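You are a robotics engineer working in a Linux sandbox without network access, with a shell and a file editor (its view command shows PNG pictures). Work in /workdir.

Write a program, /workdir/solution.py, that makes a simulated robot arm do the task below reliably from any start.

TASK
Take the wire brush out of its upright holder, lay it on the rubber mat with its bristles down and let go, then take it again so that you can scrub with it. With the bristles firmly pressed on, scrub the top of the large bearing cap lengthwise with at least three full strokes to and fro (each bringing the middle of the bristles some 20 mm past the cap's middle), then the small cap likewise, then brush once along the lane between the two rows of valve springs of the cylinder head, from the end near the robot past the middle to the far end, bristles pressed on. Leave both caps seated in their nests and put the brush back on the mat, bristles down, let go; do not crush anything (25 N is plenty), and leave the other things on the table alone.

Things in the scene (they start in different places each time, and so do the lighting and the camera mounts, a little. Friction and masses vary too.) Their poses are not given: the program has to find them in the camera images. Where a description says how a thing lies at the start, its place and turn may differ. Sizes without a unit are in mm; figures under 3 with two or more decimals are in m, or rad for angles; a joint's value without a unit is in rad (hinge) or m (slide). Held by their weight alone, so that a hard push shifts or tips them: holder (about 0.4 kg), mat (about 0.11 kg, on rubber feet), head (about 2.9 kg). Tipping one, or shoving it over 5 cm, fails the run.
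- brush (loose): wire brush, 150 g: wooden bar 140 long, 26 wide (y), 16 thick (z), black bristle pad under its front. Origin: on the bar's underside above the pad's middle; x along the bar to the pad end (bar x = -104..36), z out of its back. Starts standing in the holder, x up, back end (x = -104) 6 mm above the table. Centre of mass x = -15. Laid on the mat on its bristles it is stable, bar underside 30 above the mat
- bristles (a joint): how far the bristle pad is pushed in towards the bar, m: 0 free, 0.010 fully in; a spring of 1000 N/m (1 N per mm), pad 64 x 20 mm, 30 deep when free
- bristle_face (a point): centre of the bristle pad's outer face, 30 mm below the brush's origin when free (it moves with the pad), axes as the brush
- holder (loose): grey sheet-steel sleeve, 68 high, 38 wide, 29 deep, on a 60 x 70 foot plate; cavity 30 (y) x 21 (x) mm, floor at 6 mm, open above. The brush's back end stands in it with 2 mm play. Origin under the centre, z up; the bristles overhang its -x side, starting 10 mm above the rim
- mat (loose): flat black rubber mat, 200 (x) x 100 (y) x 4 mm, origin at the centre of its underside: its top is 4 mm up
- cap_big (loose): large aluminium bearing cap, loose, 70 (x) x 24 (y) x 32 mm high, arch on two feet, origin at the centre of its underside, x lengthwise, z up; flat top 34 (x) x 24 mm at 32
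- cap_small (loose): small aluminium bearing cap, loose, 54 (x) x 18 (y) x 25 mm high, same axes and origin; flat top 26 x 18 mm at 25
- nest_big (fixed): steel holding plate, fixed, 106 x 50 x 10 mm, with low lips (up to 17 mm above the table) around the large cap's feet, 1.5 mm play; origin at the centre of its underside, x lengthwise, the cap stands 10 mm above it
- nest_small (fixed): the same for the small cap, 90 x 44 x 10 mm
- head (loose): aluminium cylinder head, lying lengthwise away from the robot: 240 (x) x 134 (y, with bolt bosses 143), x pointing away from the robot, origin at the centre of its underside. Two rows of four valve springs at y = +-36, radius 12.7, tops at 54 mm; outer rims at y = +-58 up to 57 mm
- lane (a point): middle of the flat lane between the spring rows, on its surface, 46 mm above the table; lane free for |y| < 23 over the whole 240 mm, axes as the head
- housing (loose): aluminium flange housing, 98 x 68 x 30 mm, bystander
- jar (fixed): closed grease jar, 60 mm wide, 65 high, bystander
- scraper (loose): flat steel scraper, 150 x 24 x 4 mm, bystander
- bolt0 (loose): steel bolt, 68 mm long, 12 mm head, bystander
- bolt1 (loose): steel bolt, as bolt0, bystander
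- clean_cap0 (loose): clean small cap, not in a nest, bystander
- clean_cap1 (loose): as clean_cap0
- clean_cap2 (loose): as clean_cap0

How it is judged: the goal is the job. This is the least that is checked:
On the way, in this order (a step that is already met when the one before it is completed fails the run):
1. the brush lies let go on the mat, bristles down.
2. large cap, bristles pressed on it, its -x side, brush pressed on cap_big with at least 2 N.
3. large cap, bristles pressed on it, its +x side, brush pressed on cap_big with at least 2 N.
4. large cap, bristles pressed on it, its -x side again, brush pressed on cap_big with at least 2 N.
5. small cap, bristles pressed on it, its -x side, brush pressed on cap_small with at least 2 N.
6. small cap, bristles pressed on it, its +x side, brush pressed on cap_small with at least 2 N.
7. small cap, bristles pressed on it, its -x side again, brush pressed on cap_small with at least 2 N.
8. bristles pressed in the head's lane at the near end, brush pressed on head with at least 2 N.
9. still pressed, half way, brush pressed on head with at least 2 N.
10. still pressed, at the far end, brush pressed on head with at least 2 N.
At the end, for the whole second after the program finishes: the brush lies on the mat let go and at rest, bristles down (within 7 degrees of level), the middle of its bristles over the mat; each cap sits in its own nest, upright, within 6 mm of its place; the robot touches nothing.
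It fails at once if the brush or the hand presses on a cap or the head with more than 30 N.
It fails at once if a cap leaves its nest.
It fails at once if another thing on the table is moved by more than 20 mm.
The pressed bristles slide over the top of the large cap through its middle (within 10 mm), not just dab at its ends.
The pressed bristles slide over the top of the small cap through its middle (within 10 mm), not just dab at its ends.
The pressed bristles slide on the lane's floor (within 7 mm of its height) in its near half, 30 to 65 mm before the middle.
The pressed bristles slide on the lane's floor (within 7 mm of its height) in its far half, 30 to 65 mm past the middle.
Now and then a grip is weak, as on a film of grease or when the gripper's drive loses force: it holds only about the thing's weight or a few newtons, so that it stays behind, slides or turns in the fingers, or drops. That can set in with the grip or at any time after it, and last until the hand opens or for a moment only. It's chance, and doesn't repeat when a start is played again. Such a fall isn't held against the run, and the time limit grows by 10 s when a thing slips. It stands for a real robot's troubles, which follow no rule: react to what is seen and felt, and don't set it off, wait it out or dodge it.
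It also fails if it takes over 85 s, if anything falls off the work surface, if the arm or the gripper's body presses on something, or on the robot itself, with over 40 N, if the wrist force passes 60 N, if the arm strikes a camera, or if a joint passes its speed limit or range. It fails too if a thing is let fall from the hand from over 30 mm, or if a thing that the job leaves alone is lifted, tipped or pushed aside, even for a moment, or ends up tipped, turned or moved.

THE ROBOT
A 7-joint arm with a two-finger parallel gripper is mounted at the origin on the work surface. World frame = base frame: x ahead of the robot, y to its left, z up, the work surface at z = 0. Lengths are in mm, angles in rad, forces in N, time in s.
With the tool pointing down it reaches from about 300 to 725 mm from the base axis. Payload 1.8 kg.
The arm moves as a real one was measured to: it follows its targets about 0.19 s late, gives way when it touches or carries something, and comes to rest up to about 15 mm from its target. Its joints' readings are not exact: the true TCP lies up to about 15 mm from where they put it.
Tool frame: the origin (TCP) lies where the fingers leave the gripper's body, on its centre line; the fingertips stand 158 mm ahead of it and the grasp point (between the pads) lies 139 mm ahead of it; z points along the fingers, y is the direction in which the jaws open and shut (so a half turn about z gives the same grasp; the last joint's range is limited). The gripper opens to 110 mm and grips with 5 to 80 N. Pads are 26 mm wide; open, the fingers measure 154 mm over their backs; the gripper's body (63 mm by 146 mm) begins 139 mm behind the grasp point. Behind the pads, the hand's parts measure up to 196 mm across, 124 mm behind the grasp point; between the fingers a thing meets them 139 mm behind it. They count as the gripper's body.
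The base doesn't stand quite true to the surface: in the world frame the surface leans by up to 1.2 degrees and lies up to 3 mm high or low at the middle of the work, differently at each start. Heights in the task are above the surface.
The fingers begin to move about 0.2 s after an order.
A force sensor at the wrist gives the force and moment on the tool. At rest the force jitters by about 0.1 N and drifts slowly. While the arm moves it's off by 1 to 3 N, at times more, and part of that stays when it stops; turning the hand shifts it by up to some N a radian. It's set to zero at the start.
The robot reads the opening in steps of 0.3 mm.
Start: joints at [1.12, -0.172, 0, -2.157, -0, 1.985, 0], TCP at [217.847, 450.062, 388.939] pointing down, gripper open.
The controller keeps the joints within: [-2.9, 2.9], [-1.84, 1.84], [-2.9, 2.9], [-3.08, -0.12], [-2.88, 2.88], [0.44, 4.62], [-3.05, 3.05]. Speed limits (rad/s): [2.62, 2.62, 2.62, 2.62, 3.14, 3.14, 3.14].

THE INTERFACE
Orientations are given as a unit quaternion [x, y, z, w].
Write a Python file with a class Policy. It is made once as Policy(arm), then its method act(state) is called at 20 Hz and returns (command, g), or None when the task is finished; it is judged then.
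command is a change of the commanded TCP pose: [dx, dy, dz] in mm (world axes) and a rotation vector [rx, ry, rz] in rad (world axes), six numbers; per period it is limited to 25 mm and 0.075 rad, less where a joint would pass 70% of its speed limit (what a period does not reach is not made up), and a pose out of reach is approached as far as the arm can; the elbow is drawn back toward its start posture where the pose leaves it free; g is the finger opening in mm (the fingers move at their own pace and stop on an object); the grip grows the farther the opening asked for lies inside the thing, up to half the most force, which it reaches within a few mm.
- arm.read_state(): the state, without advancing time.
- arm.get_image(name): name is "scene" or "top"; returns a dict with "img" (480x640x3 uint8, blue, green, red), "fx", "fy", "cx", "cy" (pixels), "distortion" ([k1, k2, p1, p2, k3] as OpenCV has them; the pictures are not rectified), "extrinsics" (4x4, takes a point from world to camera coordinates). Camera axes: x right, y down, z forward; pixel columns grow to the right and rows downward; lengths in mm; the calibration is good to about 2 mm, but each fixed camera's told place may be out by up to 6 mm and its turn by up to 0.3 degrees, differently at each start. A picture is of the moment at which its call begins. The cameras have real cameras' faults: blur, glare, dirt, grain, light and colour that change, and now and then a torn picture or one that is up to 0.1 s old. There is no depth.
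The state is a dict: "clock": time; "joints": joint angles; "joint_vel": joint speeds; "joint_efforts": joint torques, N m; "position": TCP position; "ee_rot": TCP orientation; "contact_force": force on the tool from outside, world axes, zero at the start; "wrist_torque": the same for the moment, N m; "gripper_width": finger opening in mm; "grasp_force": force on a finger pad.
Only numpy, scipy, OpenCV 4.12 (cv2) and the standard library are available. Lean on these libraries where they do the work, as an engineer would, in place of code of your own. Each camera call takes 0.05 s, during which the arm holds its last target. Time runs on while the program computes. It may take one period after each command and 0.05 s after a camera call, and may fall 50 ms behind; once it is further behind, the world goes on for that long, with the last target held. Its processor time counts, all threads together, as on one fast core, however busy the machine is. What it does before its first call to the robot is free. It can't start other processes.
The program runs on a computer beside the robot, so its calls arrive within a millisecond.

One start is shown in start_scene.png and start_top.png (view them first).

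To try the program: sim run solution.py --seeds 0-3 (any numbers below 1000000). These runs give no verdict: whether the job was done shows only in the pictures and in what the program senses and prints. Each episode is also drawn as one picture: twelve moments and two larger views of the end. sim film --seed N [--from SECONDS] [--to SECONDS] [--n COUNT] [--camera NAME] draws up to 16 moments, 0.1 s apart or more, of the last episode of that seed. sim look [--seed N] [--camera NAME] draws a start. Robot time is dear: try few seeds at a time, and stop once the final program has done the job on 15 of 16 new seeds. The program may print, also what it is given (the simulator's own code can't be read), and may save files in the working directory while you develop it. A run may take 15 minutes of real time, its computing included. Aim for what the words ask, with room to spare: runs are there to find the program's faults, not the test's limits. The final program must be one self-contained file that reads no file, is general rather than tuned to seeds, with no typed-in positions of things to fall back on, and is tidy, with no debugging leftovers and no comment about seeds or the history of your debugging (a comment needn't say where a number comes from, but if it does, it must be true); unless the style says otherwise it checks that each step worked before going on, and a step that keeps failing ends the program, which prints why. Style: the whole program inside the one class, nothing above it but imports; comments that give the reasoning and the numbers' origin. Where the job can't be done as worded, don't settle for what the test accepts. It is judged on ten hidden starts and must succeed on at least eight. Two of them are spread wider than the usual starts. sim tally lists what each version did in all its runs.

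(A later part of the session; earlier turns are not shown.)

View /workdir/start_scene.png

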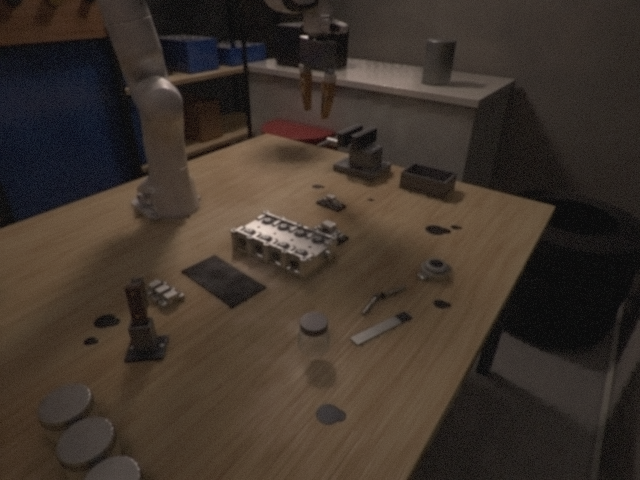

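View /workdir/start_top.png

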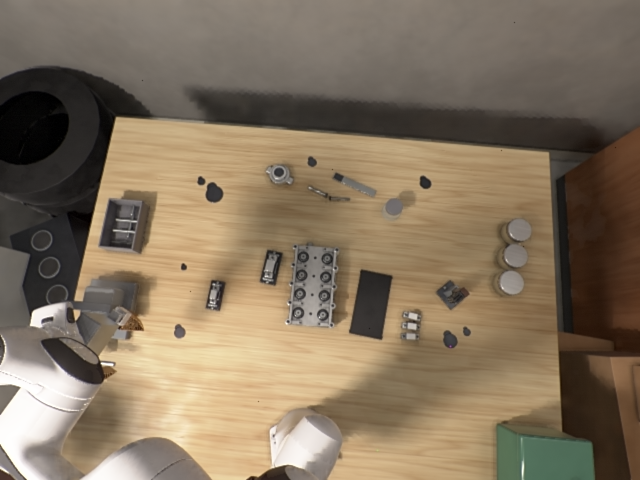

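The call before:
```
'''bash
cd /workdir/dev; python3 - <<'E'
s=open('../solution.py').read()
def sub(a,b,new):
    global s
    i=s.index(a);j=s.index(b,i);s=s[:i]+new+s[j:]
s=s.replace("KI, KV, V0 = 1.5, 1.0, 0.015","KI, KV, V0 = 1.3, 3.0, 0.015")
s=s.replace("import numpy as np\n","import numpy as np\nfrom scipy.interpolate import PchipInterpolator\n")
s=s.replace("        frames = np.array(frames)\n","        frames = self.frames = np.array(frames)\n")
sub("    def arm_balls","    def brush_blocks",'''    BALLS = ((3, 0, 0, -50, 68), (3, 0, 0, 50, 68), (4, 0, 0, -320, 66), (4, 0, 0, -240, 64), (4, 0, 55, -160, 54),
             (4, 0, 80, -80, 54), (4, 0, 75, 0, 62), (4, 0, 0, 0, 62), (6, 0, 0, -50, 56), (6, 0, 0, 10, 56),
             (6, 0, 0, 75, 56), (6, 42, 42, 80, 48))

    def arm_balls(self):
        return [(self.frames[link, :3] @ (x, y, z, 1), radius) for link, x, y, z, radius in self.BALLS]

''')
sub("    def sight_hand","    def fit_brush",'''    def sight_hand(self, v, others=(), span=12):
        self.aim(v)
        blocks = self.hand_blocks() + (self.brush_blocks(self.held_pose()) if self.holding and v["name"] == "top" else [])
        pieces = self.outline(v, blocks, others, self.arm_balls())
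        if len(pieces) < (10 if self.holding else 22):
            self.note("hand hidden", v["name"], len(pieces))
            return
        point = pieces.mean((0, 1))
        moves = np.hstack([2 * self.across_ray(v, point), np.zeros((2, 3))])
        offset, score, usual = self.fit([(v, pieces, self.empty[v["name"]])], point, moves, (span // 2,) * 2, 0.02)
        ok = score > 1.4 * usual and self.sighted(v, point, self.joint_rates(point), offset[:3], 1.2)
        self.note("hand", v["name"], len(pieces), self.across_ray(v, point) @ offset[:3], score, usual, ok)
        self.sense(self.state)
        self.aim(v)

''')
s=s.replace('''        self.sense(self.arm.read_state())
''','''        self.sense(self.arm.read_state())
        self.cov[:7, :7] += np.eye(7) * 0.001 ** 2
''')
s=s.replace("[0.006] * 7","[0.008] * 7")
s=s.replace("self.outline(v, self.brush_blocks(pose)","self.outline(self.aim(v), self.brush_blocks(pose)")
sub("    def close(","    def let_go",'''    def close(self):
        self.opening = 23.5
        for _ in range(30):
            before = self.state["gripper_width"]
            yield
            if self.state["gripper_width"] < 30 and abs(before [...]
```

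View /workdir/dev/a.png

```text
seed 0: ran (51.56 s, 0.36 s of it while the program computed)
  peaks (forces smoothed over 0.04 s; joint_speed as a share of its limit): {'wrist_N': 5.85, 'joint_speed': 0.69}
  printed:
    4.26 hand scene 86 [ 0.3 -1.7] 0.45 0.13 True
    4.26 hand top 57 [-5.   4.3] 0.49 0.16 True
    7.06 hand scene 76 [ 4.7 -1.7] 0.44 0.16 True
    7.06 hand hidden top 5
    7.71 close
    8.36 grip 24.21 27.19
    8.36 lift -0.17
    11.51 pivot 0.45 0.45
    13.61 release [0.86 0.2  5.08] [ 2.44 -2.16  1.2 ]
    14.26 hand scene 84 [ 1. -1.] 0.48 0.22 True
    14.26 hand hidden top 11
    14.26 brush [('scene', 37), ('top', 22)] [ 2.92 -2.92 -0.02] [-0.    0.01 -0.69] 0.41 0.25
    16.16 close 0.30
    16.86 grip 23.94 21.75
    19.81 hand scene 69 [0.  5.7] 0.30 0.17 True
    19.81 brush [('scene', 30)] [-1.05  0.    3.45] [0. 0. 0.] 0.48 0.27
    19.81 hand top 29 [ 0.7 -2.3] 0.50 0.19 True
    21.21 down
    21.81 touch -5.00 [ 2.34  0.52 -1.57] [-0.51  0.23  2.58]
    22.21 scrub
    26.96 scrubbed
    28.86 hand scene 68 [ 0.  -0.3] 0.26 0.18 True
    28.86 brush [('scene', 31)] [-0.9 -0.   4.5] [-0. -1.  0.] 0.48 0.28
    28.86 hand top 43 [-0.3  1. ] 0.39 0.14 True
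    30.41 down
    30.96 touch -3.75 [ 1.17  0.25 -1.03] [-0.83 -0.65  2.57]
    31.36 scrub
    36.11 scrubbed
    38.51 hand scene 77 [-1.  -1.3] 0.39 0.20 True
    38.51 brush [('scene', 28)] [0.45 0.   2.55] [0. 0. 0.] 0.49 0.27
    38.51 hand top 21 [-0.7  2.3] 0.52 0.17 True
    39.71 down
    40.36 touch -6.25 [-93.47   0.15  -2.68] [-0.6  -0.    2.69]
    40.76 lane
    43.86 laned
    46.21 hand scene 76 [1.3 0.7] 0.48 0.24 True
    46.21 brush [('scene', 27)] [-1.95  0.    3.15] [-0.    0.86  0.  ] 0.41 0.25
    46.21 hand top 22 [-1.  -0.7] 0.49 0.25 True
    47.81 down
    48.41 touch -5.00 [-19.79   0.36  -2.7 ] [-1.27  0.63  2.78]
    END 50.3 6cc12b [ 0.01 -0.17  0.17 -0.44  0.54 -0.59 -0.15] [ 0.8  -0.01  0.54]
seed 1: ran (53.52 s, 0.37 s of it while the program computed)
  peaks (forces smoothed over 0.04 s; joint_speed as a share of its limit): {'wrist_N': 5.82, 'joint_speed': 0.69}
  printed:
    4.26 hand scene 86 [ 1.3 -1.7] 0.42 0.12 True
    4.26 hand top 55 [-8.4  8.6] 0.42 0.15 True
    7.47 hand scene 65 [6.7 1.7] 0.34 0.16 True
    7.47 hand hidden top 1
    8.22 close
    8.87 grip 24.21 29.87
    8.87 lift -0.17
    11.97 pivot 0.45 0.45
    14.07 release [ 1.04 -0.67  3.61] [-2.05 -0.13  0.54]
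    14.72 hand scene 84 [ 2.7 -0.7] 0.44 0.20 True
    14.72 hand hidden top 2
    14.72 brush [('scene', 34), ('top', 18)] [-1.09 -2.86 -0.  ] [0. 0. 0.] 0.41 0.24
    16.62 close 0.30
    17.27 grip 24.21 25.33
    20.57 hand scene 72 [-0.3  1.3] 0.39 0.21 True
    20.57 brush [('scene', 30)] [-0.45  0.    2.1 ] [-0.    0.43  0.  ] 0.44 0.25
    20.57 hand top 28 [ 3.3 -3.7] 0.53 0.23 True
    22.07 down
    22.82 touch -8.75 [ 1.73  0.66 -4.22] [-0.33 -0.2   2.73]
    23.22 scrub
    27.97 scrubbed
    30.27 hand scene 67 [-1.3 -1. ] 0.31 0.21 True
    30.27 brush [('scene', 32)] [-2.1   0.    5.55] [ 0.   -3.72  0.  ] 0.35 0.22
    30.27 hand top 21 [ 0.6 -2. ] 0.55 0.22 True
    32.12 down
    32.77 touch -6.25 [ 1.63  0.42 -2.21] [-0.7  -0.33  2.81]
    33.17 scrub
    37.92 scrubbed
    40.27 hand scene 70 [-0.3 -0. ] 0.37 0.21 True
    40.27 brush [('scene', 30)] [-0.  -0.   1.5] [ 0.   -0.86  0.  ] 0.52 0.31
    40.27 hand top 23 [-1.3  4. ] 0.50 0.21 True
    41.47 down
    42.12 touch -6.25 [-93.35   0.39  -2.62] [-0.61 -0.32  2.65]
    42.52 lane
    45.62 laned
    48.32 hand scene 78 [-0.3  1. ] 0.42 0.23 True
    48.32 brush [('scene', 29)] [0.   0.   2.55] [-0.   -0.57 -0.  ] 0.49 0.27
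    48.32 hand top 37 [ 0.7 -0. ] 0.46 0.23 True
    49.82 down
    50.37 touch -3.75 [-20.52   0.68  -1.63] [-1.4   0.84  2.56]
    END 52.2 a45b79 [ 0.2   0.01  0.17 -0.49  0.53 -0.4  -0.22] [-1.29 -0.18  0.03]
seed 0 drawn, picture: /workdir/pics/film_22_0.png
seed 1 drawn, picture: /workdir/pics/film_22_1.png
2 run
5.02 [ 501.8 -341.9  201.1] err [ -9.  -11.3   3.2] [-1.1 -0.3 -1.7] trim [2.6 0.1 4.7] F [-3.5  0.5 -0. ] M [ 73.2 111.1  -6.2] g 76.0 w 75.9 f 0.0
5.17 [ 507.3 -342.6  200. ] err [-8.6 -9.5  3.5] [-0.6 -0.2 -1.7] trim [3.2 0.8 4.4] F [-3.3  0.3 -0.1] M [ 61.  101.7  -4.4] g 76.0 w 75.9 f 0.0
5.32 [ 516.1 -343.2  198.4] err [-6.  -7.2  3.7] [-0.3 -0.2 -1.5] trim [3.6 1.3 4.2] F [-3.3  0.4  0.2] M [50.6 85.1 -1.7] g 76.0 w 75.9 f 0.0
5.47 [ 526.3 -344.9  197.8] err [-2.6 -5.8  4.9] [-0.3 -0.2 -1.3] trim [3.9 1.7 4. ] F [-2.8 -0.2 -0. ] M [33.6 71.3 -3.9] g 76.0 w 75.9 f 0.0
5.62 [ 537.5 -345.9  198.1] err [ 1.6 -3.4  7.2] [-0.5 -0.3 -1. ] trim [3.8 1.9 3.6] F [-2.2  0.8  0.1] M [28.2 46.6 -1.5] g 76.0 w 75.9 f 0.0
5.77 [ 547.  -348.   197.6] err [ 4.3 -2.3  8.6] [-0.6 -0.4 -0.7] trim [3.6 2.1 3.1] F [-1.6  0.2  0.1] M [17.2 27.9 -2. ] g 76.0 w 75.9 f 0.0
5.92 [ 555.9 -348.3  195.3] err [7.2 0.3 8. ] [-0.2 -0.7 -0.4] trim [3.1 2.1 2.4] F [-1.7  0.1 -0.2] M [16.3  4.2  0.1] g 76.0 w 75.9 f 0.0
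6.07 [ 561.4 -349.9  191.6] err [7.7 1.1 5.6] [-0.5 -0.3  0.1] trim [2.3 2.  1.7] F [-0.2 -0.7  1.2] M [ 13.6 -11.4   0. ] g 76.0 w 75.9 f 0.0
6.22 [ 564.9 -350.6  187.4] err [7.5 2.1 3.1] [-0.4 -0.   0.5] trim [1.4 1.8 1.3] F [-0.6  0.6  1.1] M [ 15.1 -26.3   0.5] g 76.0 w 75.9 f 0.0
6.37 [ 565.  -352.1  179.5] err [6.4 2.4 3.6] [-0.3  0.2  0.6] trim [0.5 1.5 0.9] F [-0.5  0.1  0.3] M [ 14.4 -36.2   0.5] g 76.0 w 75.9 f 0.0
6.52 [ 561.  -354.4  161.5] err [4.  1.7 2.5] [-0.   0.3  0.6] trim [-0.1  1.2  0.4] F [-0.4 -0.5  0.5] M [ 13.3 -37.8   0.7] g 76.0 w 75.9 f 0.0
6.67 [ 555.4 -357.4  138.9] err [ 1.2  0.1 -1.2] [0.1 0.1 0.3] trim [-0.4  1.1  0.4] F [-1.3 -1.   0.1] M [ 10.5 -33.8  -0.1] g 76.0 w 75.9 f 0.0
6.82 [ 551.5 -358.5  123.5] err [-0.8 -0.2 -4.4] [ 0.2 -0.1  0.3] trim [-0.4  1.2  1.1] F [-1.  -0.1 -1.8] M [ 10.5 -30.3  -0.5] g 76.0 w 75.9 f 0.0
6.97 [ 551.1 -358.1  119.7] err [-0.7  0.4 -5.2] [ 0.2 -0.1  0.3] trim [-0.2  1.1  2.1] F [-1.4  0.2  0.1] M [ 18.2 -20.7  -2.2] g 76.0 w 75.9 f 0.0
7.12 [ 552.4 -357.1  122. ] err [ 0.7  1.4 -2.8] [ 0.2 -0.1  0.3] trim [-0.2  0.9  2.8] F [-1.1  0.3  0.4] M [ 13.  -33.2  -0.4] g 76.0 w 75.9 f 0.0
7.27 [ 553.2 -357.   123.4] err [ 1.5  1.6 -1.4] [ 0.2 -0.1  0.3] trim [-0.5  0.6  3.1] F [-0.9 -0.3  0.1] M [ 14.8 -31.   -0.9] g 76.0 w 75.9 f 0.0
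7.57 [ 556.7 -352.9  120.9] err [ 5.   5.7 -3.9] [ 0.7 -0.4  0.2] trim [-1.5 -0.6  3.9] F [-1.   0.2 -0.2] M [ 21.5 -37.8  -1. ] g 76.0 w 75.9 f 0.0
7.72 [ 553.4 -357.4  122.7] err [ 1.2  1.1 -2.3] [ 0.2 -0.   0.2] trim [-2.  -1.1  4.5] F [-0.7 -0.2  0.4] M [ 11.  -31.3   0.1] g 76.0 w 75.9 f 0.0
7.87 [ 552.4 -359.8  125. ] err [-0.6 -1.5 -0.4] [0.  0.1 0.1] trim [-1.9 -0.9  4.7] F [-1.  -0.2  0.3] M [ 13.3 -32.5  -0.6] g 76.0 w 75.9 f 0.0
8.02 [ 552.7 -360.1  125.4] err [-0.4 -1.8 -0.1] [-0.1  0.   0.1] trim [-1.9 -0.6  4.7] F [-0.7 -0.1  0.4] M [ 14.6 -34.4  -0.5] g 76.0 w 75.9 f 0.0
8.17 [ 553.  -359.7  125.1] err [-0.2 -1.4 -0.4] [-0.1  0.   0. ] trim [-1.8 -0.3  4.8] F [-0.6 -0.2  0.1] M [ 14.5 -35.5   0.1] g 76.0 w 75.9 f 0.0
8.32 [ 553.2 -359.2  124.9] err [ 0.1 -0.9 -0.6] [-0.  0.  0.] trim [-1.8 -0.1  4.9] F [-1.  -0.2  0.1] M [ 15.4 -34.8  -0.4] g 23.5 w 75.9 f 0.0
8.47 [ 553.4 -359.   125. ] err [ 0.3 -0.7 -0.5] [-0.  -0.   0.1] trim [-1.9  0.1  5. ] F [-0.7 -0.2  0.1] M [ 15.4 -35.5  -0. ] g 23.5 w 66.9 f 0.0
8.62 [ 553.5 -359.1  125.3] err [ 0.4 -0.8 -0.2] [-0.  -0.   0.1] trim [-1.9  0.2  5. ] F [-1.9  0.6  0.1] M [34.2 -8.3 -5.2] g 23.5 w 26.9 f 0.5
8.77 [ 553.4 -359.1  125.2] err [ 0.3 -0.8 -0.3] [-0.  -0.   0.1] trim [-2.   0.4  5.1] F [ 0.  -0.8  0.1] M [ -6.4 -62.5   5.2] g 23.5 w 24.2 f 29.2
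8.92 [ 553.5 -359.1  125.2] err [ 0.3 -0.8 -0.3] [-0.  -0.   0.1] trim [-2.1  0.5  5.2] F [-0.4 -0.5 -0.2] M [ -5.7 -56.9   4. ] g 23.5 w 24.2 f 29.8
9.07 [ 553.6 -359.1  125.9] err [ 0.5 -0.8 -1.2] [-0.  -0.1  0.1] trim [-2.1  0.7  5.3] F [-0.7 -0.6 -2.3] M [ -2.5 -51.8   3.3] g 23.5 w 24.2 f 29.5
9.22 [ 553.6 -359.2  132.9] err [ 0.4 -0.9 -2.9] [-0.  -0.1  0.1] trim [-2.2  0.8  5.7] F [-0.4 -0.6 -2.1] M [  0.8 -51.5   3. ] g 23.5 w 24.2 f 29.4
9.37 [ 553.8 -359.1  150. ] err [ 0.6 -0.8 -2.7] [-0.  -0.1  0.1] trim [-2.3  1.   6.1] F [-0.7 -1.4 -2.1] M [ -2.1 -52.6   2.8] g 23.5 w 24.2 f 29.4
9.52 [ 554.  -358.9  173. ] err [ 0.7 -0.5 -0.5] [-0.1 -0.1 -0. ] trim [-2.4  1.   6.2] F [-0.9 -0.7 -1.5] M [ -7.6 -55.5   3.8] g 23.5 w 24.2 f 29.5
9.67 [ 553.7 -358.1  194.4] err [0.4 0.2 2.5] [-0.  -0.1 -0.1] trim [-2.5  1.1  6. ] F [-0.3 -0.5 -0.8] M [ 17.2 -41.1  -0.3] g 23.5 w 24.2 f 29.0
9.82 [ 552.7 -356.4  207.4] err [-0.6  2.   4.7] [ 0.2  0.  -0.2] trim [-2.4  0.8  5.2] F [-0.5 -0.2 -0.1] M [ 19.1 -40.2  -1.3] g 23.5 w 24.2 f 29.0
9.97 [ 552.8 -356.5  209.9] err [-0.6  1.9  4.5] [ 0.2  0.  -0.2] trim [-2.3  0.4  4.3] F [-1.1 -0.1 -1.7] M [ 18.1 -42.6  -0.3] g 23.5 w 24.2 f 29.0
10.12 [ 552.7 -357.2  207.3] err [-0.6  0.9  1.8] [ 0.1  0.  -0.1] trim [-2.2  0.1  3.7] F [-0.6 -0.2 -1.2] M [ 22.3 -44.5  -0.7] g 23.5 w 24.2 f 29.0
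10.27 [ 552.2 -356.7  204.1] err [-0.9 -1.7 -1.3] [0.1 0.4 0.2] trim [-2.1  0.2  3.8] F [ 0.3 -0.8 -1.2] M [ 10.7 -46.2   0.8] g 23.5 w 24.2 f 29.0
10.42 [ 550.9 -350.6  203.1] err [-1.5 -4.3 -2.2] [0.2 0.7 0.4] trim [-2.   0.5  4. ] F [-0.5 -0.9 -2. ] M [  2.8 -31.7   0.7] g 23.5 w 24.2 f 29.0
10.57 [ 549.9 -337.3  204.4] err [-1.4 -5.4 -0.7] [0.2 0.8 0.6] trim [-1.9  0.8  4. ] F [-0.6 -0.8 -2.4] M [-1.9 -8.7 -0. ] g 23.5 w 24.2 f 29.0
10.72 [ 549.3 -317.8  206.2] err [-0.4 -4.5  1.4] [0.2 0.7 0.8] trim [-1.8  1.   4. ] F [-1.6 -1.2 -0.8] M [-6.  22.2 -1.4] g 23.5 w 24.2 f 29.0
10.87 [ 548.7 -295.   206.5] err [ 0.6 -1.5  2.1] [0.2 0.4 0.8] trim [-1.9  1.1  3.9] F [-3.1 -0.2 -1.1] M [-3.7 56.4 -0.2] g 23.5 w 24.2 f 29.0
11.02 [ 547.4 -273.7  205.1] err [0.8 1.6 1. ] [0.2 0.  0.7] trim [-1.9  1.1  3.8] F [-2.5 -0.1 -1.4] M [ 2.9 87.3  2.1] g 23.5 w 24.2 f 29.0
11.17 [ 544.7 -259.   202.9] err [-0.8  2.5 -1. ] [ 0.2 -0.1  0. ] trim [-1.9  0.8  3.8] F [-2.6  0.1 -2.2] M [  3.2 112.8   0.8] g 23.5 w 24.2 f 28.9
11.32 [ 542.8 -250.1  200.8] err [-2.   3.2 -0.6] [ 0.1 -0.2 -0. ] trim [-1.6  0.4  4. ] F [-2.5  1.7 -1.3] M [  6.4 122.1   2.6] g 23.5 w 24.2 f 28.9
11.47 [ 542.3 -247.4  191.9] err [-2.4  3.3  3.1] [ 0.3 -0.3 -0.1] trim [-1.3 -0.   3.8] F [-1.9  0.1 -1.6] M [  2.4 124.5   1.6] g 23.5 w 24.2 f 28.9
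11.62 [ 543.4 -248.9  172.3] err [-1.3  1.7  5.2] [ 0.3 -0.2 -0. ] trim [-1.1 -0.3  3.2] F [-3.1 -0.5 -1.6] M [ -4.6 122.5  -2.1] g 23.5 w 24.2 f 28.9
11.77 [ 544.2 -250.1  147.5] err [-0.4  0.4  2.5] [ 0.2 -0.1 -0. ] trim [-1.  -0.4  2.6] F [-1.8 -0.1 -2. ] M [ -3.1 129.   -0.9] g 25.7 w 24.2 f 28.9
11.92 [ 544.  -251.2  128.5] err [-0.6 -0.6 -3. ] [ 0.   0.1 -0. ] trim [-0.9 -0.4  2.9] F [-2.   0.2 -2.8] M [ -1.8 132.3  -1.6] g 25.7 w 25.3 f 8.8
12.07 [ 543.8 -251.7  123. ] err [-0.9 -1.1 -5.7] [-0.1  0.2 -0.1] trim [-0.8 -0.2  2.9] F [-2.2 -0.1 -2.3] M [  1.6 135.2  -0.5] g 25.7 w 25.8 f 3.9
12.22 [ 543.3 -251.5  124.1] err [ 0.9 -0.9 -3.7] [-0.1  0.1 -0.1] trim [-0.8 -0.   2.9] F [-1.  -0.1 -1.4] M [ -2.1 116.   -1.9] g 25.7 w 25.8 f 3.8
12.37 [ 537.  -250.5  123.2] err [ 1.4  0.2 -1.7] [-0.2  0.1 -0.1] trim [-1.1  0.   2.9] F [-1.6 -0.3 -1.9] M [  0.7 118.1  -0.1] g 25.7 w 25.8 f 3.8
12.52 [ 525.8 -250.4  119.3] err [ 0.8  0.4 -0.6] [-0.2 -0.  -0.1] trim [-1.2 -0.   2.9] F [-2.3  0.2 -0.5] M [ -0.7 122.8  -0.8] g 25.7 w 25.8 f 3.8
12.67 [ 512.4 -250.7  112.9] err [ 0.   0.3 -0.1] [-0.1 -0.  -0.1] trim [-1.3 -0.1  2.9] F [-1.7 -0.1 -0.9] M [ -0.9 124.3  -0.7] g 25.7 w 25.8 f 3.8
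12.82 [ 498.5 -251.2  104.6] err [-0.6  0.   0.1] [-0.1 -0.  -0.1] trim [-1.2 -0.1  2.9] F [-1.7 -0.1 -1.7] M [ -2.4 127.6  -1.6] g 25.7 w 25.8 f 3.8
12.97 [ 486.4 -251.7   95.3] err [ 0.3 -0.3  1.9] [-0.2 -0.2 -0.1] trim [-1.2 -0.1  2.9] F [-2.  -0.3  0.1] M [-20.3 104.  -10.9] g 25.7 w 25.8 f 3.4
13.12 [ 475.7 -252.8   84.4] err [ 2.2 -1.2  5.4] [-0.2 -0.6 -0.2] trim [-1.4  0.   2.9] F [-4.   0.5  1.5] M [ -5.1 137.4  -4.2] g 25.7 w 25.8 f 3.2
13.27 [ 466.  -253.1   72. ] err [ 0.7 -1.4  4. ] [-0.2 -0.5 -0.1] trim [-1.7  0.3  2.9] F [-2.7  0.6 -0.5] M [ -5.7 134.2  -4.2] g 25.7 w 25.8 f 3.1
13.42 [ 459.8 -253.    62.7] err [ 0.7 -1.2  2.9] [-0.2 -0.2 -0.1] trim [-1.7  0.5  2.9] F [-1.9 -0.8 -1.4] M [-11.5 103.8  -8.1] g 25.7 w 25.8 f 3.0
13.57 [ 453.4 -253.    55. ] err [ 2.9 -1.1  3.2] [-0.2 -0.2 -0.1] trim [-2.1  0.7  2.9] F [-1.5 -0.2  1.3] M [ 2.  70.9 -0.2] g 25.7 w 25.8 f 2.9
13.72 [ 444.6 -253.5   49.6] err [ 3.6 -1.5  4.5] [-0.1 -0.3 -0. ] trim [-2.8  0.9  2.9] F [-1.5 -0.2 -0.8] M [ 3.8 74.8  1.1] g 25.7 w 25.8 f 2.7
13.87 [ 435.3 -253.    44. ] err [ 1.1 -0.9  3.3] [-0.  -0.1  0. ] trim [-3.1  1.1  2.9] F [-1.1 -0.1 -1.1] M [-4.6 84.5 -3.7] g 25.7 w 25.8 f 2.5
14.02 [ 432.3 -252.9   42.5] err [ 0.9 -0.8  3.5] [-0.  -0.2  0.1] trim [-3.3  1.3  2.9] F [-1.5  0.   0.3] M [ 4.2 70.9  2.3] g 25.7 w 25.8 f 2.5
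14.17 [ 432.4 -252.8   42.5] err [ 0.9 -0.7  3.6] [-0.  -0.1  0. ] trim [-3.4  1.4  2.9] F [-1.3 -0.3  0.8] M [-5.3 69.  -2.4] g 70.0 w 25.8 f 2.5
14.32 [ 432.  -252.6   42.2] err [ 0.6 -0.4  3.2] [0. 0. 0.] trim [-3.6  1.5  2.9] F [-1.8 -0.1 -0.1] M [-1.3 96.9 -1.8] g 70.0 w 34.8 f 0.0
14.47 [ 429.3 -251.1   40.2] err [-2.1  1.   1.2] [0.2 0.3 0. ] trim [-3.4  1.4  2.7] F [-2.4  0.6 -0.9] M [  0.8 106.5  -0.7] g 70.0 w 67.7 f 0.0
14.77 [ 430.1 -248.8   39.1] err [-1.3  3.4  0.1] [0.4 0.2 0.3] trim [-3.   0.9  2.6] F [-1.8  0.1 -0.4] M [ -1.1 101.6  -0.9] g 70.0 w 69.9 f 0.0
14.92 [ 430.  -249.8   39. ] err [-2.8  2.2 -0.5] [ 0.2 -0.   0.3] trim [-2.7  0.4  2.6] F [-3.2  0.3 -0.8] M [ -1.9 110.4  -1.8] g 70.0 w 69.9 f 0.0
15.07 [ 434.4 -251.3   40.4] err [-5.  -0.  -1.1] [ 0.  -0.1  0.3] trim [-2.2  0.3  2.7] F [-2.8 -0.3 -0.2] M [ -0.5 100.9  -1.1] g 70.0 w 69.9 f 0.0
15.22 [ 445.7 -250.1   44.2] err [-2.5  0.2  0. ] [-0.1 -0.2  0.1] trim [-1.7  0.5  2.8] F [-1.9  0.2 -1.1] M [ 4.6 70.5  0.9] g 70.0 w 69.9 f 0.0
15.37 [ 453.4 -246.9   46.8] err [0.2 2.9 1. ] [0.5 0.1 0. ] trim [-1.6 -0.1  2.6] F [-0.3 -0.4  0.3] M [ 2.6 56.3  0.2] g 70.0 w 69.9 f 0.0
15.52 [ 453.3 -249.    46.7] err [-0.3  0.7  0.8] [ 0.3  0.3 -0.1] trim [-1.6 -0.3  2.4] F [-1.8 -0.1 -0.2] M [-3.  67.1 -2.7] g 70.0 w 69.9 f 0.0
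15.67 [ 452.  -250.    45.7] err [-1.7 -0.2 -0.3] [ 0.1  0.1 -0.1] trim [-1.4 -0.3  2.4] F [-2.4 -0.1 -0.7] M [-0.9 72.4 -1.6] g 70.0 w 69.9 f 0.0
15.82 [ 452.  -249.4   45.4] err [-1.7  0.3 -0.5] [ 0.   0.1 -0. ] trim [-1.  -0.3  2.5] F [-1.9 -0.  -0.9] M [ 2.  71.3 -0.6] g 70.0 w 69.9 f 0.0
15.97 [ 452.2 -248.9   45.4] err [-1.4  0.8 -0.5] [0.  0.1 0. ] trim [-0.7 -0.4  2.6] F [-2.2  0.1 -0.3] M [ 1.4 70.5 -0.4] g 70.0 w 69.9 f 0.0
16.12 [ 452.3 -248.7   45.4] err [-1.3  1.  -0.5] [0.1 0.1 0.1] trim [-0.5 -0.6  2.7] F [-2.2 -0.1 -0.5] M [ 0.6 69.8 -1.3] g 70.0 w 69.9 f 0.0
16.27 [ 452.2 -249.    45.4] err [-1.5  0.7 -0.5] [0.1 0.1 0. ] trim [-0.2 -0.8  2.8] F [-2.2  0.  -0.3] M [ 0.5 70.  -0.9] g 70.0 w 69.9 f 0.0
16.42 [ 452.1 -249.1   45.4] err [-1.5  0.6 -0.5] [ 0.1  0.1 -0. ] trim [ 0.1 -0.9  2.9] F [-2.   0.  -0.4] M [-0.5 70.1 -1.7] g 70.0 w 69.9 f 0.0
16.57 [ 452.2 -248.9   45.4] err [-1.4  0.8 -0.5] [0.1 0.  0. ] trim [ 0.4 -1.1  3. ] F [-2.3 -0.1 -0.3] M [ 0.2 69.5 -0.9] g 70.0 w 69.9 f 0.0
16.72 [ 452.3 -248.8   45.4] err [-1.3  1.  -0.5] [0.1 0.  0. ] trim [ 0.6 -1.2  3.1] F [-2.1  0.1 -0.2] M [ 0.8 69.3 -1.2] g 23.5 w 69.9 f 0.0
16.87 [ 452.3 -248.8   45.4] err [-1.4  0.9 -0.6] [0.1 0.1 0.1] trim [ 0.9 -1.4  3.2] F [-2.  -0.2 -0.2] M [-0.6 68.7 -1.2] g 23.5 w 60.9 f 0.0
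17.02 [ 452.4 -249.1   45.5] err [-1.2  0.6 -0.4] [0.1 0.  0.1] trim [ 1.1 -1.6  3.3] F [-2.1 -0.5  0.2] M [-20.8  66.1  -7.3] g 23.5 w 26.1 f 1.6
17.17 [ 452.5 -249.6   45.8] err [-1.1  0.1 -0.2] [0. 0. 0.] trim [ 1.4 -1.6  3.4] F [-2.6 -0.4  0. ] M [-7.2 83.7 -2.7] g 23.5 w 24.2 f 24.9
17.32 [ 452.5 -249.6   45.8] err [-1.1  0.1 -0.2] [0.1 0.  0. ] trim [ 1.6 -1.6  3.4] F [-2.4 -0.2  0.1] M [-4.7 80.4 -3.3] g 23.5 w 24.2 f 25.3
17.47 [ 452.8 -249.9   46.8] err [-0.8 -0.2 -1.9] [-0.  0. -0.] trim [ 1.8 -1.6  3.6] F [-2.2  0.5 -2. ] M [15.  93.7  3.8] g 23.5 w 24.2 f 25.3
17.62 [ 453.5 -250.9   57.4] err [-0.1 -1.2 -6.1] [-0.1  0.1 -0.1] trim [ 1.8 -1.5  4.1] F [-2.2  0.2 -3.7] M [-1.5 92.2 -1.7] g 23.5 w 24.2 f 25.3
17.77 [ 453.2 -250.4   81.9] err [-0.5 -0.7 -7.1] [ 0.   0.  -0.1] trim [ 1.8 -1.4  4.9] F [-2.6 -0.2 -2.5] M [-0.3 89.9 -1.1] g 23.5 w 24.2 f 25.3
17.92 [ 454.1 -249.2  112.9] err [ 0.5  0.5 -2.2] [ 0.2 -0.1  0. ] trim [ 1.8 -1.5  5.5] F [-1.3  0.4 -1.4] M [-0.6 86.1 -0.6] g 23.5 w 24.2 f 25.3
18.07 [ 456.3 -248.8  136.1] err [ 2.3 -0.1  4.7] [ 0.1 -0.2  0.1] trim [ 1.5 -1.5  5. ] F [-1.2  0.1  0.3] M [-6.5 78.2 -2.6] g 23.5 w 24.2 f 25.4
18.22 [ 457.5 -243.7  141.3] err [ 1.  -2.2  6.4] [-0. -0.  0.] trim [ 1.3 -1.3  4.1] F [-1.7 -1.2 -0.3] M [-13.7  87.5  -5.8] g 23.5 w 24.2 f 25.4
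18.37 [ 461.1 -229.2  136.4] err [-1.5 -5.3  1.5] [-0.2  0.1 -0.1] trim [ 1.3 -0.9  3.7] F [-1.8 -1.6 -2.3] M [-14.6  95.9  -6.3] g 23.5 w 24.2 f 25.4
18.52 [ 469.8 -201.8  133.2] err [-3.3 -7.5 -1.5] [-0.2  0.2 -0.2] trim [ 1.5 -0.5  3.8] F [-2.8 -1.  -1.2] M [-11.7  97.7  -6.4] g 23.5 w 24.2 f 25.4
18.67 [ 484.  -161.4  133.2] err [-3.7 -8.9 -1.4] [-0.5  0.5 -0.1] trim [ 1.6 -0.1  3.8] F [-1.9 -1.7 -1.8] M [-6.3 95.  -5.6] g 23.5 w 24.2 f 25.4
18.82 [ 502.2 -110.5  134.4] err [ -3.9 -10.1   0.1] [-0.8  0.5 -0.1] trim [1.8 0.2 3.9] F [-1.8 -1.7 -2.1] M [ 1.9 89.7 -4.4] g 23.5 w 24.2 f 25.4
18.97 [520.3 -53.5 136. ] err [ -6.7 -13.    2. ] [-1.4  0.4 -0.1] trim [1.9 0.5 3.8] F [-3.2  0.2 -1.9] M [  9.5 106.1  -5. ] g 23.5 w 24.2 f 25.4
19.12 [541.9   8.3 135.5] err [ -7.5 -15.    1.9] [-1.7  0.5  0. ] trim [2.1 0.9 3.8] F [-2.6 -1.1 -2.8] M [ 20.7 102.   -1.3] g 23.5 w 24.2 f 25.4
19.27 [566.   71.5 135.5] err [ -5.8 -15.7   2.1] [-1.6  0.   0.3] trim [2.3 1.3 3.7] F [-0.8  0.4 -2.4] M [35.5 95.3  4.8] g 23.5 w 24.2 f 25.3
19.42 [586.9 129.3 134.9] err [ -5.8 -17.8   1.9] [-0.7  0.6  0.2] trim [2.5 2.  3.6] F [-1.8 -0.3 -1.7] M [ 15.9 112.3  -3.6] g 23.5 w 24.2 f 25.4
19.57 [608.5 185.6 137.1] err [ -2.6 -13.8   4.4] [0.2 0.8 0.1] trim [2.7 2.7 3.5] F [-1.7  0.8 -2.3] M [ 34.6 105.6   5.8] g 23.5 w 24.2 f 25.4
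19.72 [625.8 230.2 137.5] err [ -0.  -11.2   5. ] [ 0.3  0.7 -0. ] trim [2.7 3.6 3.1] F [-2.5  0.6 -1.1] M [ 34.6 107.1   5.4] g 23.5 w 24.2 f 25.4
19.87 [636.9 262.3 135.2] err [ 0.6 -8.9  2.8] [ 0.1  0.5 -0.2] trim [2.7 4.7 2.7] F [-1.5  0.8 -2. ] M [ 37.1 111.7   4.6] g 23.5 w 24.2 f 25.4
20.02 [642.5 283.5 131.8] err [-0.  -5.3 -0.5] [-0.2  0.4 -0.2] trim [2.6 5.8 2.6] F [-2.3  1.1 -2.5] M [ 39.2 116.4   4. ] g 23.5 w 24.2 f 25.4
20.17 [644.1 295.  129.6] err [-0.9 -1.2 -2.7] [-0.2  0.3 -0.1] trim [2.8 6.3 3. ] F [-2.1  1.5 -1.9] M [ 44.8 118.4   6.1] g 23.5 w 24.2 f 25.4
20.32 [645.  297.5 129.6] err [-0.5  0.3 -2.7] [-0.2  0.1  0.1] trim [2.9 6.3 3.5] F [-2.4  0.2 -2.2] M [ 29.3 123.4  -0.2] g 23.5 w 24.2 f 25.4
20.62 [646.3 293.8 129.6] err [ 0.8 -3.5 -2.6] [-0.4 -0.1 -0.1] trim [2.8 6.8 4. ] F [-2.4 -0.2 -2.2] M [ 25.5 124.   -2. ] g 23.5 w 24.2 f 25.4
20.77 [645.9 294.9 129.5] err [ 0.2 -2.4 -0.9] [-0.3 -0.3 -0.1] trim [2.7 7.2 4.3] F [-2.8 -0.1 -1.8] M [ 25.9 126.   -2.9] g 23.5 w 24.2 f 25.4
20.92 [646.7 296.1 125.1] err [ 0.1 -1.1  3.5] [-0.4 -0.6 -0.2] trim [2.7 7.4 4.1] F [-3.2 -0.4 -1.8] M [ 25.2 115.9  -1.9] g 23.5 w 24.2 f 25.4
21.07 [648.8 296.7 114. ] err [ 0.9 -0.5  5.9] [-0.4 -0.7 -0.2] trim [2.7 7.5 3.5] F [-2.4 -0.1 -1.2] M [ 23.  100.6  -1.3] g 23.5 w 24.2 f 25.4
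21.22 [650.7 297.  100.7] err [ 1.6 -0.1  3.6] [-0.2 -0.2 -0.1] trim [2.4 7.5 2.7] F [-2.2  0.  -2.3] M [19.4 86.  -1.7] g 23.5 w 24.2 f 25.4
21.37 [650.6 297.   92.6] err [ 1.2 -0.1 -0.9] [-0.   0.3  0. ] trim [2.1 7.5 2.6] F [-1.7 -0.4 -2.6] M [12.1 90.1 -3.2] g 23.5 w 24.2 f 25.4
21.52 [649.4 297.7  90.5] err [-0.1  0.6 -3. ] [0.1 0.1 0.2] trim [2.1 7.5 3. ] F [-2.4  0.3 -1.8] M [17.7 83.6 -1.5] g 23.5 w 24.2 f 25.4
21.67 [648.1 297.7  89.6] err [-1.4  0.6 -3.9] [0.  0.1 0.1] trim [2.3 7.3 3.8] F [-2.2  0.1 -1.7] M [15.7 86.6 -2.2] g 23.5 w 24.2 f 25.4
21.82 [648.1 297.4  90.7] err [-1.4  0.3 -2.8] [-0.1  0.2  0.1] trim [2.5 7.3 4.4] F [-1.8  0.3 -1.5] M [17.3 83.8 -0.6] g 23.5 w 24.2 f 25.4
21.97 [649.  297.3  92.2] err [-0.4  0.2 -1.3] [-0.   0.   0.1] trim [2.7 7.2 4.7] F [-2.3  0.1 -1.9] M [16.9 83.2 -2.2] g 23.5 w 24.2 f 25.4
22.12 [649.7 297.2  92.8] err [ 0.2  0.1 -0.7] [ 0.  -0.   0.1] trim [2.7 7.2 4.9] F [-2.   0.3 -2. ] M [17.2 82.9 -2.1] g 23.5 w 24.2 f 25.4
22.27 [649.8 297.   90.8] err [ 0.3 -0.1  0.8] [ 0. -0. -0.] trim [2.6 7.2 4.8] F [-1.5  0.1 -1.7] M [16.5 83.3 -1.6] g 23.5 w 24.2 f 25.4
22.42 [649.8 296.8  87.2] err [ 0.4 -0.3  1. ] [ 0.1 -0.1 -0.1] trim [2.6 7.2 4.6] F [-2.1 -0.1 -1.8] M [16.6 84.7 -1.3] g 23.5 w 24.2 f 25.4
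22.57 [649.9 296.8  83.4] err [ 0.4 -0.3  0.9] [ 0.1 -0.1 -0.1] trim [2.5 7.3 4.4] F [-2.   0.3 -1.7] M [16.2 84.3 -1.6] g 23.5 w 24.2 f 25.4
22.72 [650.3 297.1  80. ] err [0.9 0.  1.2] [ 0.1 -0.1 -0.1] trim [2.3 7.3 4.2] F [-2.6 -0.3  0.1] M [ 8.6 79.8 -4. ] g 23.5 w 24.2 f 25.4
22.87 [651.2 297.5  79.1] err [1.8 0.4 4.1] [ 0.1 -0.3 -0. ] trim [2.  7.3 4.1] F [-2.4 -0.1  1.2] M [ 7.7 75.9 -3.7] g 23.5 w 24.2 f 25.4
23.02 [651.2 297.5  78.6] err [1.8 0.4 5. ] [-0.  -0.4  0. ] trim [1.7 7.2 4.1] F [-1.6  0.5  1.4] M [18.7 42.4 -0.5] g 23.5 w 24.2 f 25.2
23.17 [651.2 297.5  78.3] err [1.8 0.4 5.9] [-0.1 -0.4  0. ] trim [1.3 7.1 4.1] F [-1.8  0.2  1.9] M [13.7 46.6 -1.9] g 23.5 w 24.2 f 25.2
23.32 [651.1 297.7  78.1] err [ 6.5 -0.2  6.7] [-0.1 -0.4  0.1] trim [0.8 7.1 4.1] F [-0.7 -0.2  2.2] M [ 4.5 29.3 -4.7] g 23.5 w 24.2 f 25.2
23.47 [641.5 299.9  77.5] err [12.1 -0.4  7. ] [ 0.1 -0.9  0.2] trim [-1.3  7.2  4.1] F [-0.6 -0.8  2.4] M [ 1.6  7.7 -4. ] g 23.5 w 24.2 f 25.2
23.62 [627.4 303.2  77.9] err [4.5 1.8 8.2] [ 0.3 -0.8  0.2] trim [-2.7  7.   4.1] F [-2.6 -0.5  2. ] M [ 0.1 43.3 -6.7] g 23.5 w 24.2 f 25.1
23.77 [626.  303.4  78.4] err [-1.9  2.9  9.7] [ 0.1 -0.4  0.1] trim [-2.7  6.5  4.1] F [-3.5  0.6  1.8] M [25.9 87.8  0.8] g 23.5 w 24.2 f 25.1
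23.92 [636.4 301.   78.1] err [-5.9  2.8 10.5] [ 0.1  0.1 -0.1] trim [-2.   6.1  4.1] F [-3.9 -0.3  2.2] M [17.8 78.7 -1.7] g 23.5 w 24.2 f 25.1
24.07 [654.8 297.6  77.7] err [-5.   2.2 11.1] [ 0.   0.1 -0.1] trim [-1.1  5.7  4.1] F [-3.1  0.7  1.9] M [17.7 69.3 -1.1] g 23.5 w 24.2 f 25.2
24.22 [670.9 294.7  76.6] err [-1.8  1.3 10.9] [ 0.   0.1 -0.1] trim [-0.6  5.4  4.1] F [-2.5  0.5  3.1] M [18.3 62.9 -0.3] g 23.5 w 24.2 f 24.7
24.37 [676.7 293.4  75.6] err [ 1.2  0.4 10.6] [ 0.  0. -0.] trim [-0.6  5.3  4.1] F [-1.9 -0.1  2.9] M [14.1 44.8 -2.3] g 23.5 w 23.9 f 24.4
24.52 [673.4 293.8  75.7] err [ 6.5 -0.5 11.3] [ 0.1 -0.6  0.1] trim [-1.3  5.3  4.1] F [ 1.1 -0.2  2.8] M [ -0.7 -23.7  -3.3] g 23.5 w 23.9 f 24.5
24.67 [658.  297.5  75.6] err [ 7.4  0.5 11.8] [ 0.5 -0.7  0. ] trim [-2.4  5.3  4.1] F [-0.5  0.5  3.3] M [  8.4 -16.   -1.4] g 23.5 w 23.9 f 24.3
24.82 [639.7 299.6  76.3] err [ 6. -0. 13.] [ 0.2 -0.9  0.1] trim [-3.5  5.3  4.1] F [-1.   0.3  3. ] M [ 6.1 -6.3 -3.3] g 23.5 w 23.9 f 24.2
24.97 [625.2 302.2  76. ] err [ 1.4  1.  13.3] [ 0.1 -0.7  0. ] trim [-4.1  5.2  4.1] F [-1.9 -0.2  2.7] M [ 5.2 10.2 -4.5] g 23.5 w 23.9 f 24.0
25.12 [623.4 302.2  76.4] err [-1.5  1.2 14.4] [ 0.1 -0.5  0. ] trim [-4.   5.   4.1] F [-3.5  0.6  4. ] M [34.6 70.3  4. ] g 23.5 w 23.9 f 23.9
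25.27 [630.4 301.4  76. ] err [-6.4  2.3 14.5] [-0.1  0.2 -0. ] trim [-3.3  4.7  4.1] F [-3.9  0.5  4.4] M [19.9 75.  -0.7] g 23.5 w 23.9 f 23.9
25.42 [647.7 298.8  76.2] err [-6.4  2.4 15. ] [-0.1  0.4 -0.1] trim [-2.3  4.4  4.1] F [-3.7  0.8  4.4] M [17.9 63.9 -1. ] g 23.5 w 23.9 f 24.0
25.57 [665.9 295.5  75.4] err [-3.5  1.6 14.5] [-0.1  0.4 -0. ] trim [-1.5  4.   4.1] F [-2.5  0.4  4.1] M [18.6 58.  -0.5] g 23.5 w 23.9 f 24.1
25.72 [676.3 293.1  74.3] err [ 0.4  0.2 13.9] [ 0.   0.3 -0. ] trim [-1.3  3.9  4.1] F [-1.5  0.3  4.1] M [32.  42.6  3.7] g 23.5 w 23.9 f 24.1
25.87 [675.8 292.8  73.9] err [ 4.9 -0.9 13.8] [ 0.1 -0.2  0.1] trim [-1.8  4.   4.1] F [0.6 0.2 4.5] M [  4.6 -39.5  -1.3] g 23.5 w 23.9 f 24.0
26.02 [665.  294.9  74.3] err [ 8.6 -1.1 14.4] [ 0.2 -0.8  0.1] trim [-3.   4.2  4.1] F [ 0.1 -0.3  5.1] M [  4.1 -37.2  -2.4] g 23.5 w 23.9 f 24.0
26.17 [646.9 297.6  75.1] err [ 8.  -1.3 15.2] [ 0.1 -0.9  0.1] trim [-4.3  4.4  4.1] F [-0.3  0.1  4. ] M [  4.3 -25.9  -2.5] g 23.5 w 23.9 f 23.8
26.32 [629.7 300.6  75.2] err [ 3.8 -0.3 15.5] [ 0.  -0.8  0.1] trim [-5.3  4.5  4.1] F [-0.6  0.3  4.3] M [  5.  -19.2  -2.4] g 23.5 w 23.9 f 23.8
26.47 [623.3 301.6  75.6] err [ 0.   0.3 16.2] [ 0.  -0.5  0.1] trim [-5.5  4.4  4.1] F [-1.6  0.9  3.9] M [36.7 -5.   6.8] g 23.5 w 23.9 f 23.5
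26.62 [626.8 300.9  75.2] err [-5.1  1.  16.2] [-0.1  0.1 -0.1] trim [-5.   4.3  4.1] F [-4.5  0.8  4.2] M [22.4 76.4 -0.4] g 23.5 w 23.9 f 23.7
26.77 [641.4 298.3  75.4] err [-6.7  1.  16.8] [-0.3  0.4 -0.1] trim [-4.   4.2  4.1] F [-4.   0.1  5.6] M [18.5 64.7 -1.2] g 23.5 w 23.9 f 23.7
26.92 [660.3 295.   75. ] err [-4.7  0.3 16.5] [-0.3  0.5 -0.1] trim [-3.1  4.1  4.1] F [-3.4  0.7  5.3] M [18.6 58.6 -0.8] g 23.5 w 23.9 f 23.8
27.07 [674.  292.3  74.1] err [-1.  -0.8 15.7] [-0.2  0.4 -0.1] trim [-2.7  4.1  4.1] F [-2.4  0.6  5.2] M [17.1 52.2 -0.5] g 23.5 w 23.9 f 24.0
27.22 [676.3 291.6  73.3] err [ 2.5 -1.7 14.9] [-0.1  0.2  0. ] trim [-2.9  4.4  4.1] F [-0.1 -1.1  5.1] M [-25.5 -22.7  -8.9] g 23.5 w 23.9 f 24.2
27.37 [669.8 292.9  73.9] err [ 7.9 -2.2 15.4] [ 0.1 -0.6  0.1] trim [-3.8  4.7  4.1] F [ 0.3 -0.6  5.1] M [ -1.9 -46.8  -3.1] g 23.5 w 23.9 f 23.9
27.52 [652.9 296.6  74.4] err [ 8.3 -1.4 15.9] [ 0.1 -0.8  0.1] trim [-5.1  5.   4.1] F [-0.1 -0.8  5.5] M [  1.  -38.8  -3.2] g 23.5 w 23.9 f 23.8
27.67 [634.1 300.5  74.8] err [ 4.7  0.2 16.4] [ 0.2 -0.7  0.1] trim [-6.2  5.   4.1] F [-0.7 -0.5  5.2] M [  4.6 -26.   -3.3] g 23.5 w 23.9 f 23.7
27.82 [622.9 302.7  75. ] err [ 0.1  1.3 16.6] [ 0.2 -0.4  0.1] trim [-6.5  4.9  4.1] F [-2.2  0.3  5. ] M [  9.8 -12.4  -1.3] g 23.5 w 23.9 f 23.7
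27.97 [622.3 302.7  75.7] err [-0.3  1.3 17.3] [ 0.1 -0.3  0. ] trim [-6.4  4.6  3. ] F [-0.8  1.   3.7] M [ 32.4 -15.7   6.4] g 23.5 w 23.9 f 23.5
28.12 [622.3 302.6  75.9] err [-0.4  1.2 16.5] [ 0.1 -0.2  0. ] trim [-6.3  4.4 -0.1] F [-0.9  0.6  4. ] M [24.8 -9.7  3.4] g 23.5 w 23.9 f 23.6
28.27 [622.2 302.5  77.5] err [-0.4  1.1  7.6] [ 0.1 -0.1  0. ] trim [-6.3  4.2 -1.7] F [-1.   0.4  1.1] M [29.6  8.6  4.3] g 23.5 w 23.9 f 23.6
28.42 [617.4 299.2  87.7] err [-5.3 -2.2 -4.6] [-0.4  0.9 -0.1] trim [-5.9  4.3 -1.6] F [-2.  -0.5 -2.7] M [14.1 88.2 -4. ] g 23.5 w 23.9 f 24.3
28.57 [613.9 297.9 107.1] err [-8.8 -3.5 -9.7] [-0.7  1.6 -0.2] trim [-4.8  4.8 -0.4] F [-2.5 -0.5 -1.9] M [19.5 80.8 -2.1] g 23.5 w 23.9 f 24.2
28.72 [613.8 299.1 127.1] err [-7.1 -3.2 -4.8] [-0.7  1.5 -0.4] trim [-3.6  5.3  0.6] F [-2.2 -0.7 -0.3] M [ 0.6 82.6 -6.6] g 23.5 w 23.9 f 24.3
28.87 [607.9 303.3 133.8] err [-2.4 -4.3 -0.9] [-0.6  1.2 -0.8] trim [-3.4  5.5  0.7] F [-0.5 -0.4 -0.2] M [ 9.  61.4 -2.7] g 23.5 w 23.9 f 24.2
29.02 [589.  313.  131.3] err [ 0.2 -5.5 -3. ] [-0.6  1.1 -1.1] trim [-3.3  5.7  0.8] F [-0.3 -0.5 -2.2] M [ 4.4 79.5 -2.6] g 23.5 w 23.9 f 24.2
29.17 [560.7 327.5 129.6] err [ 0.3 -5.3 -4.1] [-0.5  1.  -1.1] trim [-3.3  5.9  0.9] F [-2.1  0.3 -1.7] M [ -3.4 101.   -0.7] g 23.5 w 23.9 f 24.2
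29.32 [530.6 342.8 129.3] err [-1.3 -4.5 -3.8] [-0.3  0.8 -0.8] trim [-3.3  6.2  1.1] F [-2.9 -0.9 -2.1] M [-14.9 119.    1.1] g 23.5 w 23.9 f 24.2
29.47 [506.1 354.6 128.9] err [-3.9 -3.6 -3.7] [-0.2  0.7 -0.3] trim [-3.   6.5  1.5] F [-2.7  0.3 -2.2] M [-26.1 130.1   3.9] g 23.5 w 23.9 f 24.2
29.62 [492.5 361.3 128.5] err [-6.5 -2.5 -3.9] [-0.1  0.6  0.1] trim [-2.   7.1  2.2] F [-2.1 -0.4 -2.2] M [-33.7 132.7   4.3] g 23.5 w 23.9 f 24.2
29.77 [490.4 363.1 128.8] err [-6.6 -1.8 -3.5] [-0.1  0.6  0.1] trim [-0.6  7.4  2.9] F [-1.8 -0.9 -2.3] M [-47.8 121.7  -3.9] g 23.5 w 23.9 f 24.3
29.92 [492.8 364.9 130.8] err [-4.2  0.  -1.6] [0.1 0.4 0.1] trim [0.4 7.6 3.3] F [-1.5 -0.8 -1.8] M [-36.8 118.    0.8] g 23.5 w 23.9 f 24.3
```

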